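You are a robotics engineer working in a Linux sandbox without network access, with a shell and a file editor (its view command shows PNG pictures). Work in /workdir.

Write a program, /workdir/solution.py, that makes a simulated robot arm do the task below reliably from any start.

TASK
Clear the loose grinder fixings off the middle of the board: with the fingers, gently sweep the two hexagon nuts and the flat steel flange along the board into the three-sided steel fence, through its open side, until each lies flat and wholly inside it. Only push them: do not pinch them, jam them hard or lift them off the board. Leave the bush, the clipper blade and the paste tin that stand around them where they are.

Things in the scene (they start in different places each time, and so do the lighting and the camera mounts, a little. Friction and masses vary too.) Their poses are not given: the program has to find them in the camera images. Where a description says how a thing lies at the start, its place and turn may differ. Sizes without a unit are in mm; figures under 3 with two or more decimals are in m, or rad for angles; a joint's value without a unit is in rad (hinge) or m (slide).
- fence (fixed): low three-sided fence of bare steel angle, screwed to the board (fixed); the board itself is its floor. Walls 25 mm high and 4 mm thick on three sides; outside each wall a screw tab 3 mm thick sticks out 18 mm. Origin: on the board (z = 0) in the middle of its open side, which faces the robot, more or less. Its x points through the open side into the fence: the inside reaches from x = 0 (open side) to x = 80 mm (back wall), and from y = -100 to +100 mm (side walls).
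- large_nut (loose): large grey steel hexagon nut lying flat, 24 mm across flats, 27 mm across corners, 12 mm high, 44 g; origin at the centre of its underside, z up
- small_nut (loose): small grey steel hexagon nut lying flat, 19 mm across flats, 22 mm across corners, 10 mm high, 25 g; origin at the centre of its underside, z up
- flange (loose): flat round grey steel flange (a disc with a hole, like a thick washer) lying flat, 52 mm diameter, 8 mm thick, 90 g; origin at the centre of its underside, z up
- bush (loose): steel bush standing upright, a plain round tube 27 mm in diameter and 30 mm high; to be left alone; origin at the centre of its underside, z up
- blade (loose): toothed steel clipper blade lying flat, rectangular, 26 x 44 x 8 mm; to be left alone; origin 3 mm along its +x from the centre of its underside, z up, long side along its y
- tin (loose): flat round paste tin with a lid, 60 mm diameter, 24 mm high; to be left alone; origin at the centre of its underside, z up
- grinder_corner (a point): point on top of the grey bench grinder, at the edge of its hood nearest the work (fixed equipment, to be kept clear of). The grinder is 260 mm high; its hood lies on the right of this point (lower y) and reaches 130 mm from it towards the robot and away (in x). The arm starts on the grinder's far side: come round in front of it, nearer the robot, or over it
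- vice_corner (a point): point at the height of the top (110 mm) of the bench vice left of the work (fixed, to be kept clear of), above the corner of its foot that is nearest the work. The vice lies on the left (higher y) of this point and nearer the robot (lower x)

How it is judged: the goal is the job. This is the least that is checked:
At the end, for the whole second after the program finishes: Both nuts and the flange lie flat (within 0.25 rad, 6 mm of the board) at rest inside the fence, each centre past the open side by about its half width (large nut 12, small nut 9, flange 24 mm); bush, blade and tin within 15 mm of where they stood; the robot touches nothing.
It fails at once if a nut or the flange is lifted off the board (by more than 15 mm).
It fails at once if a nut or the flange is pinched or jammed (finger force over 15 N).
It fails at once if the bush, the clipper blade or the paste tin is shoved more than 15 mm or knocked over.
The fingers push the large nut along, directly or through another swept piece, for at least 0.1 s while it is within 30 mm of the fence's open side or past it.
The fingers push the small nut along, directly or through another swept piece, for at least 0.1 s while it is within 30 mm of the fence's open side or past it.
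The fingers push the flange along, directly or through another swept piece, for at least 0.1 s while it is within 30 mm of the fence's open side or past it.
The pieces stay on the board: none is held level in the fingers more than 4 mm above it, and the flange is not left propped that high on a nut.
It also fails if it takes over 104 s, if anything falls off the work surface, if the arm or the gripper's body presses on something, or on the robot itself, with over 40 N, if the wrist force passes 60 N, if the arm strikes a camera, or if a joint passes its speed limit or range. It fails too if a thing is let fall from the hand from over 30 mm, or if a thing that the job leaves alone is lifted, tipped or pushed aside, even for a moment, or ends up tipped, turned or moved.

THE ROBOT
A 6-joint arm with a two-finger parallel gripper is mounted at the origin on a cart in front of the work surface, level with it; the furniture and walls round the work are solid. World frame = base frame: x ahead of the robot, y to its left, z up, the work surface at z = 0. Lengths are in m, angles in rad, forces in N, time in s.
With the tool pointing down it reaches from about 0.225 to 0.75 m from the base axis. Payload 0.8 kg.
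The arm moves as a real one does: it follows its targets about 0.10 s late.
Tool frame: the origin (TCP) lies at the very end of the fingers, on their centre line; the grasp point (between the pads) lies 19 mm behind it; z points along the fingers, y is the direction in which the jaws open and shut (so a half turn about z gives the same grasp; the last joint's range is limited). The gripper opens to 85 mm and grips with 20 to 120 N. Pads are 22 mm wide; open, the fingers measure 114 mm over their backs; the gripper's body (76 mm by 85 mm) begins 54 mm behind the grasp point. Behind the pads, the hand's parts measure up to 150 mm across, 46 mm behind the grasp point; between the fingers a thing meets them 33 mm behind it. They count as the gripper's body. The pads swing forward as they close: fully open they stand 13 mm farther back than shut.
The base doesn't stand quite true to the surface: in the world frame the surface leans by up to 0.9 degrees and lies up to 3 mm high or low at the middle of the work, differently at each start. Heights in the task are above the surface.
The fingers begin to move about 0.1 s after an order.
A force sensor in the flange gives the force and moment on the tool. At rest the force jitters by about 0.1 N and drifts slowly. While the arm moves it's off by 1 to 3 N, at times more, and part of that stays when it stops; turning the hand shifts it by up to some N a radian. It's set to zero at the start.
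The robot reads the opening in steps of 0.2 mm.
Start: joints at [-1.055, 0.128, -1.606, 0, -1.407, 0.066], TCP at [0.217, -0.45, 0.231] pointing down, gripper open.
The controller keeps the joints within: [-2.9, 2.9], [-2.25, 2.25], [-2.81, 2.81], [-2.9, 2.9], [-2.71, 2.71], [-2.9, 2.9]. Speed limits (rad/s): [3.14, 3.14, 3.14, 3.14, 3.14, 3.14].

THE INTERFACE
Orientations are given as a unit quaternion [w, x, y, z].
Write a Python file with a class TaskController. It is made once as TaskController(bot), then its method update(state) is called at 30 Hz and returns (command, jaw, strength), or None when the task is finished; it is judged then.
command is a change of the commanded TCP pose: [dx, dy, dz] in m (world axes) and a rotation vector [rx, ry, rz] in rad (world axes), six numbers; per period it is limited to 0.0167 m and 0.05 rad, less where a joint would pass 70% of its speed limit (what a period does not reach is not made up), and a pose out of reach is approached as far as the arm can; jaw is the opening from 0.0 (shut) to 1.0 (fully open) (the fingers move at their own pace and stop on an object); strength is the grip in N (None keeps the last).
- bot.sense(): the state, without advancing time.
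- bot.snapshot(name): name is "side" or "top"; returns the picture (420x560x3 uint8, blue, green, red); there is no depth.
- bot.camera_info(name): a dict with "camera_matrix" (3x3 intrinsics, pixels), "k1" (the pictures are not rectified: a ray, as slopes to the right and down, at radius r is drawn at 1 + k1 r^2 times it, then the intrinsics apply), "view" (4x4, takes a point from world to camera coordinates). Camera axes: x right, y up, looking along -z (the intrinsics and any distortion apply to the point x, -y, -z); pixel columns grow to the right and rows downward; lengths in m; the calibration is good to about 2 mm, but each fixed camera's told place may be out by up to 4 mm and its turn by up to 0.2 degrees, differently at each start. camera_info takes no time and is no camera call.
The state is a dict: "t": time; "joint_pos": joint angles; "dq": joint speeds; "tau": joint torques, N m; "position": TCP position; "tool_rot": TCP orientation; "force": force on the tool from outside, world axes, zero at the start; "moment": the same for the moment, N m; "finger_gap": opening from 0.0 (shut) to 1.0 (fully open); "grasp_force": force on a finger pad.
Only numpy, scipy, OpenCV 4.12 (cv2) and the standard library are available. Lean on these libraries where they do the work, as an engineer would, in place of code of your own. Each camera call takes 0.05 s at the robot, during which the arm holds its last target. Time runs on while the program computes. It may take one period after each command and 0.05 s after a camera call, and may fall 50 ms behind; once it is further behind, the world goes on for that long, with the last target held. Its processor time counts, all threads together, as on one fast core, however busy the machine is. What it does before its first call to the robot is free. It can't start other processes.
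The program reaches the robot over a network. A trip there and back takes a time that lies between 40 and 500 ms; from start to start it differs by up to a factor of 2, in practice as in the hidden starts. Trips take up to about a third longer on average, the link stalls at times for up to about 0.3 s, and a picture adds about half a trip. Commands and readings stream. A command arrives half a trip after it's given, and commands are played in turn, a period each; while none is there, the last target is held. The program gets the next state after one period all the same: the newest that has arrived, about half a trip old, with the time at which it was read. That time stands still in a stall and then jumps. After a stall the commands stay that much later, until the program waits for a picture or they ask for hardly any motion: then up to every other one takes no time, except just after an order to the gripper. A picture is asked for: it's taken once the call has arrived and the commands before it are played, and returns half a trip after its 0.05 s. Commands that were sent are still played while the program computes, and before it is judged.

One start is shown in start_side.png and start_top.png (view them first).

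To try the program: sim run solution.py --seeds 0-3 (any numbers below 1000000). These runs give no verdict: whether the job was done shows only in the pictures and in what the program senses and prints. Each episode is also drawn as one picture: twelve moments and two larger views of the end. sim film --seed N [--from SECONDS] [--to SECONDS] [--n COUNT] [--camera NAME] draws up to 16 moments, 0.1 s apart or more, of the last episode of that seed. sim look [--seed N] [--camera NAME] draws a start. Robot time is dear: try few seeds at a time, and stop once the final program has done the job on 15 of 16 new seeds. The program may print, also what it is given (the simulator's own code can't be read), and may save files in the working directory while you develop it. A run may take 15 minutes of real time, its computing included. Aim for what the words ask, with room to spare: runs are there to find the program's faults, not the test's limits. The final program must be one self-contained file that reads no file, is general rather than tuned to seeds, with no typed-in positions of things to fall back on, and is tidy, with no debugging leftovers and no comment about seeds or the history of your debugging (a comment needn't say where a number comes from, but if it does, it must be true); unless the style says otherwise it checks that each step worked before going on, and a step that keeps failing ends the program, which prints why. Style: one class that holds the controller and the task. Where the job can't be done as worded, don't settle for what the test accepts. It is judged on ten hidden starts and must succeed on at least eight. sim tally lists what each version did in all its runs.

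View /workdir/start_side.png

View /workdir/start_top.png

```bash
cd /workdir; ls -la; sim --help; sim run --help; sim look --help; sim film --help; nproc; python3 -c "import cv2,scipy;print(cv2.__version__,scipy.__version__)"
```

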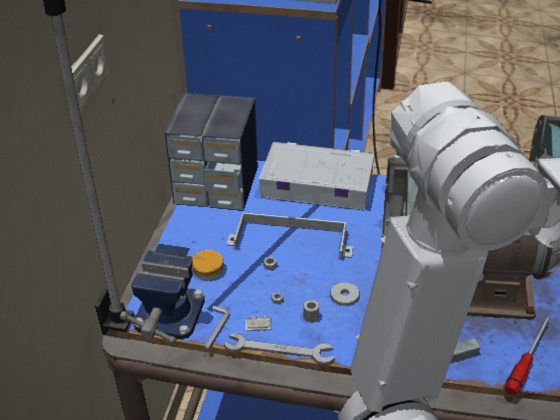

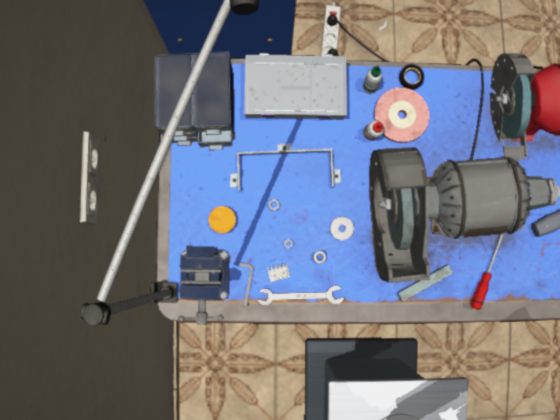

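```text
total 632
drwxr-xr-x  3 agent agent   4096 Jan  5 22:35 .
drwxr-xr-x 23 root  root    4096 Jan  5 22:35 ..
drwxr-xr-x  2 agent agent   4096 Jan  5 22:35 pics
-rw-r--r--  1 agent agent 344337 Jan  1  1970 start_side.png
-rw-r--r--  1 agent agent 283141 Jan  1  1970 start_top.png
usage: sim [-h] {run,look,film,tally} ...

positional arguments:
  {run,look,film,tally}

options:
  -h, --help            show this help message and exit
usage: sim run [-h] [--seeds SEEDS] [--film] program

positional arguments:
  program

options:
  -h, --help     show this help message and exit
  --seeds SEEDS
  --film
usage: sim look [-h] [--seed SEED] [--camera CAMERA]

options:
  -h, --help       show this help message and exit
  --seed SEED
  --camera CAMERA
usage: sim film [-h] [--seed SEED] [--from START] [--to STOP] [--n N]
                [--camera CAMERA]

options:
  -h, --help       show this help message and exit
  --seed SEED
  --from START
  --to STOP
  --n N
  --camera CAMERA
4
4.12.0 1.16.1
```

```bash
cd /workdir; mkdir -p data; cat > grab.py <<'E'
import numpy as np, pickle, time, glob
class TaskController:
    def __init__(s,bot):
        d={}
        d['st']=bot.sense()
        for n in('top','side'):
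            d[n+'_info']=bot.camera_info(n)
            d[n]=[bot.snapshot(n) for _ in range(3)]
        print(d['top_info'],d['side_info'],d['st'],bot.sense()['t'])
        pickle.dump(d,open('data/g%d.pkl'%time.time_ns(),'wb'))
    def update(s,st): return None
E
time sim run grab.py --seeds 0; ls data pics; time sim look --seed 1; sim tally
```

```text
seed 0: ran (3.88 s)
  peaks (forces smoothed over 0.04 s; joint_speed as a share of its limit): {'wrist_N': 0.02, 'joint_speed': 0.0}
  printed:
    {'camera_matrix': array([[682.84344844,   0.        , 281.80704156],
           [  0.        , 682.84344844, 210.87952674],
           [  0.        ,   0.        ,   1.        ]]), 'k1': -0.3005495263278633, 'view': array([[ 0.00411146, -0.99996909, -0.00670186,  0.28250408],
           [ 0.99870704,  0.00376651,  0.05069586, -0.51726363],
           [-0.05066905, -0.00690163,  0.99869165, -1.45549861],
           [ 0.        ,  0.        ,  0.        ,  1.        ]])} {'camera_matrix': array([[781.07025228,   0.        , 274.86897895],
           [  0.        , 781.07025228, 207.59420269],
           [  0.        ,   0.        ,   1.        ]]), 'k1': -0.2679294961035492, 'view': array([[ 0.19664334, -0.98016364, -0.02471102,  0.15589559],
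           [ 0.63090068,  0.10720039,  0.76842203, -0.4668384 ],
           [-0.7505303 , -0.16669527,  0.63946615, -1.01784744],
           [ 0.        ,  0.        ,  0.        ,  1.        ]])} {'t': 0.0, 'joint_pos': array([-1.05529746e+00,  1.28612319e-01, -1.60730905e+00,  1.43001487e-04,
           -1.40699506e+00,  6.58943018e-02]), 'dq': array([ 0.00101537, -0.0007295 , -0.00232743, -0.00076461, -0.00089598,
            0.00040488]), 'tau': array([-7.22710001e-02, -1.54390911e+01,  1.27354733e+01, -5.25050395e-01,
            9.45430608e-03,  1.82124345e-03]), 'position': array([ 0.21725051, -0.44995822,  0.2306633 ]), 'tool_rot': array([-3.76377566e-04,  8.46985191e-01, -5.31616068e-01, -5.49007361e-04]), 'force': array([0., 0., 0.]), 'moment': array([-2.85252440e-05, -4.01359296e-04,  2.42786412e-04]), 'grasp_force': 0.0, 'finger_gap': 1.0} 2.45
1 run
data:
g1799188559762456081.pkl

pics:
picture: /workdir/pics/look_1.png
version 1, grab.py: 1 runs, on seeds 0; peak wrist force 0 N, highest fall 0 mm, largest shift of a thing to be left alone 0 mm
The program as it stands hasn't run.

real	0m7.146s
user	0m0.023s
sys	0m0.004s

real	0m2.333s
user	0m0.022s
sys	0m0.004s
```

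View /workdir/pics/look_1.png

```bash
cd /workdir; sim look --seed 2 --camera top; sim look --seed 2 --camera side; ls pics; python3 -c "
import cv2,glob
for f in glob.glob('pics/*'):print(f,cv2.imread(f).shape)"
```

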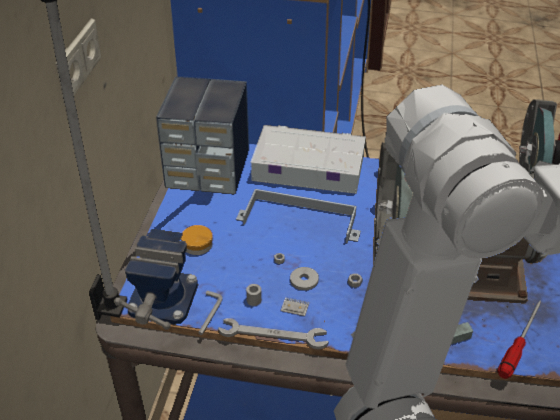

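```text
picture: /workdir/pics/look_2.png
picture: /workdir/pics/look_3.png
look_1.png
look_2.png
look_3.png
pics/look_3.png (420, 560, 3)
pics/look_1.png (420, 560, 3)
pics/look_2.png (420, 560, 3)
```

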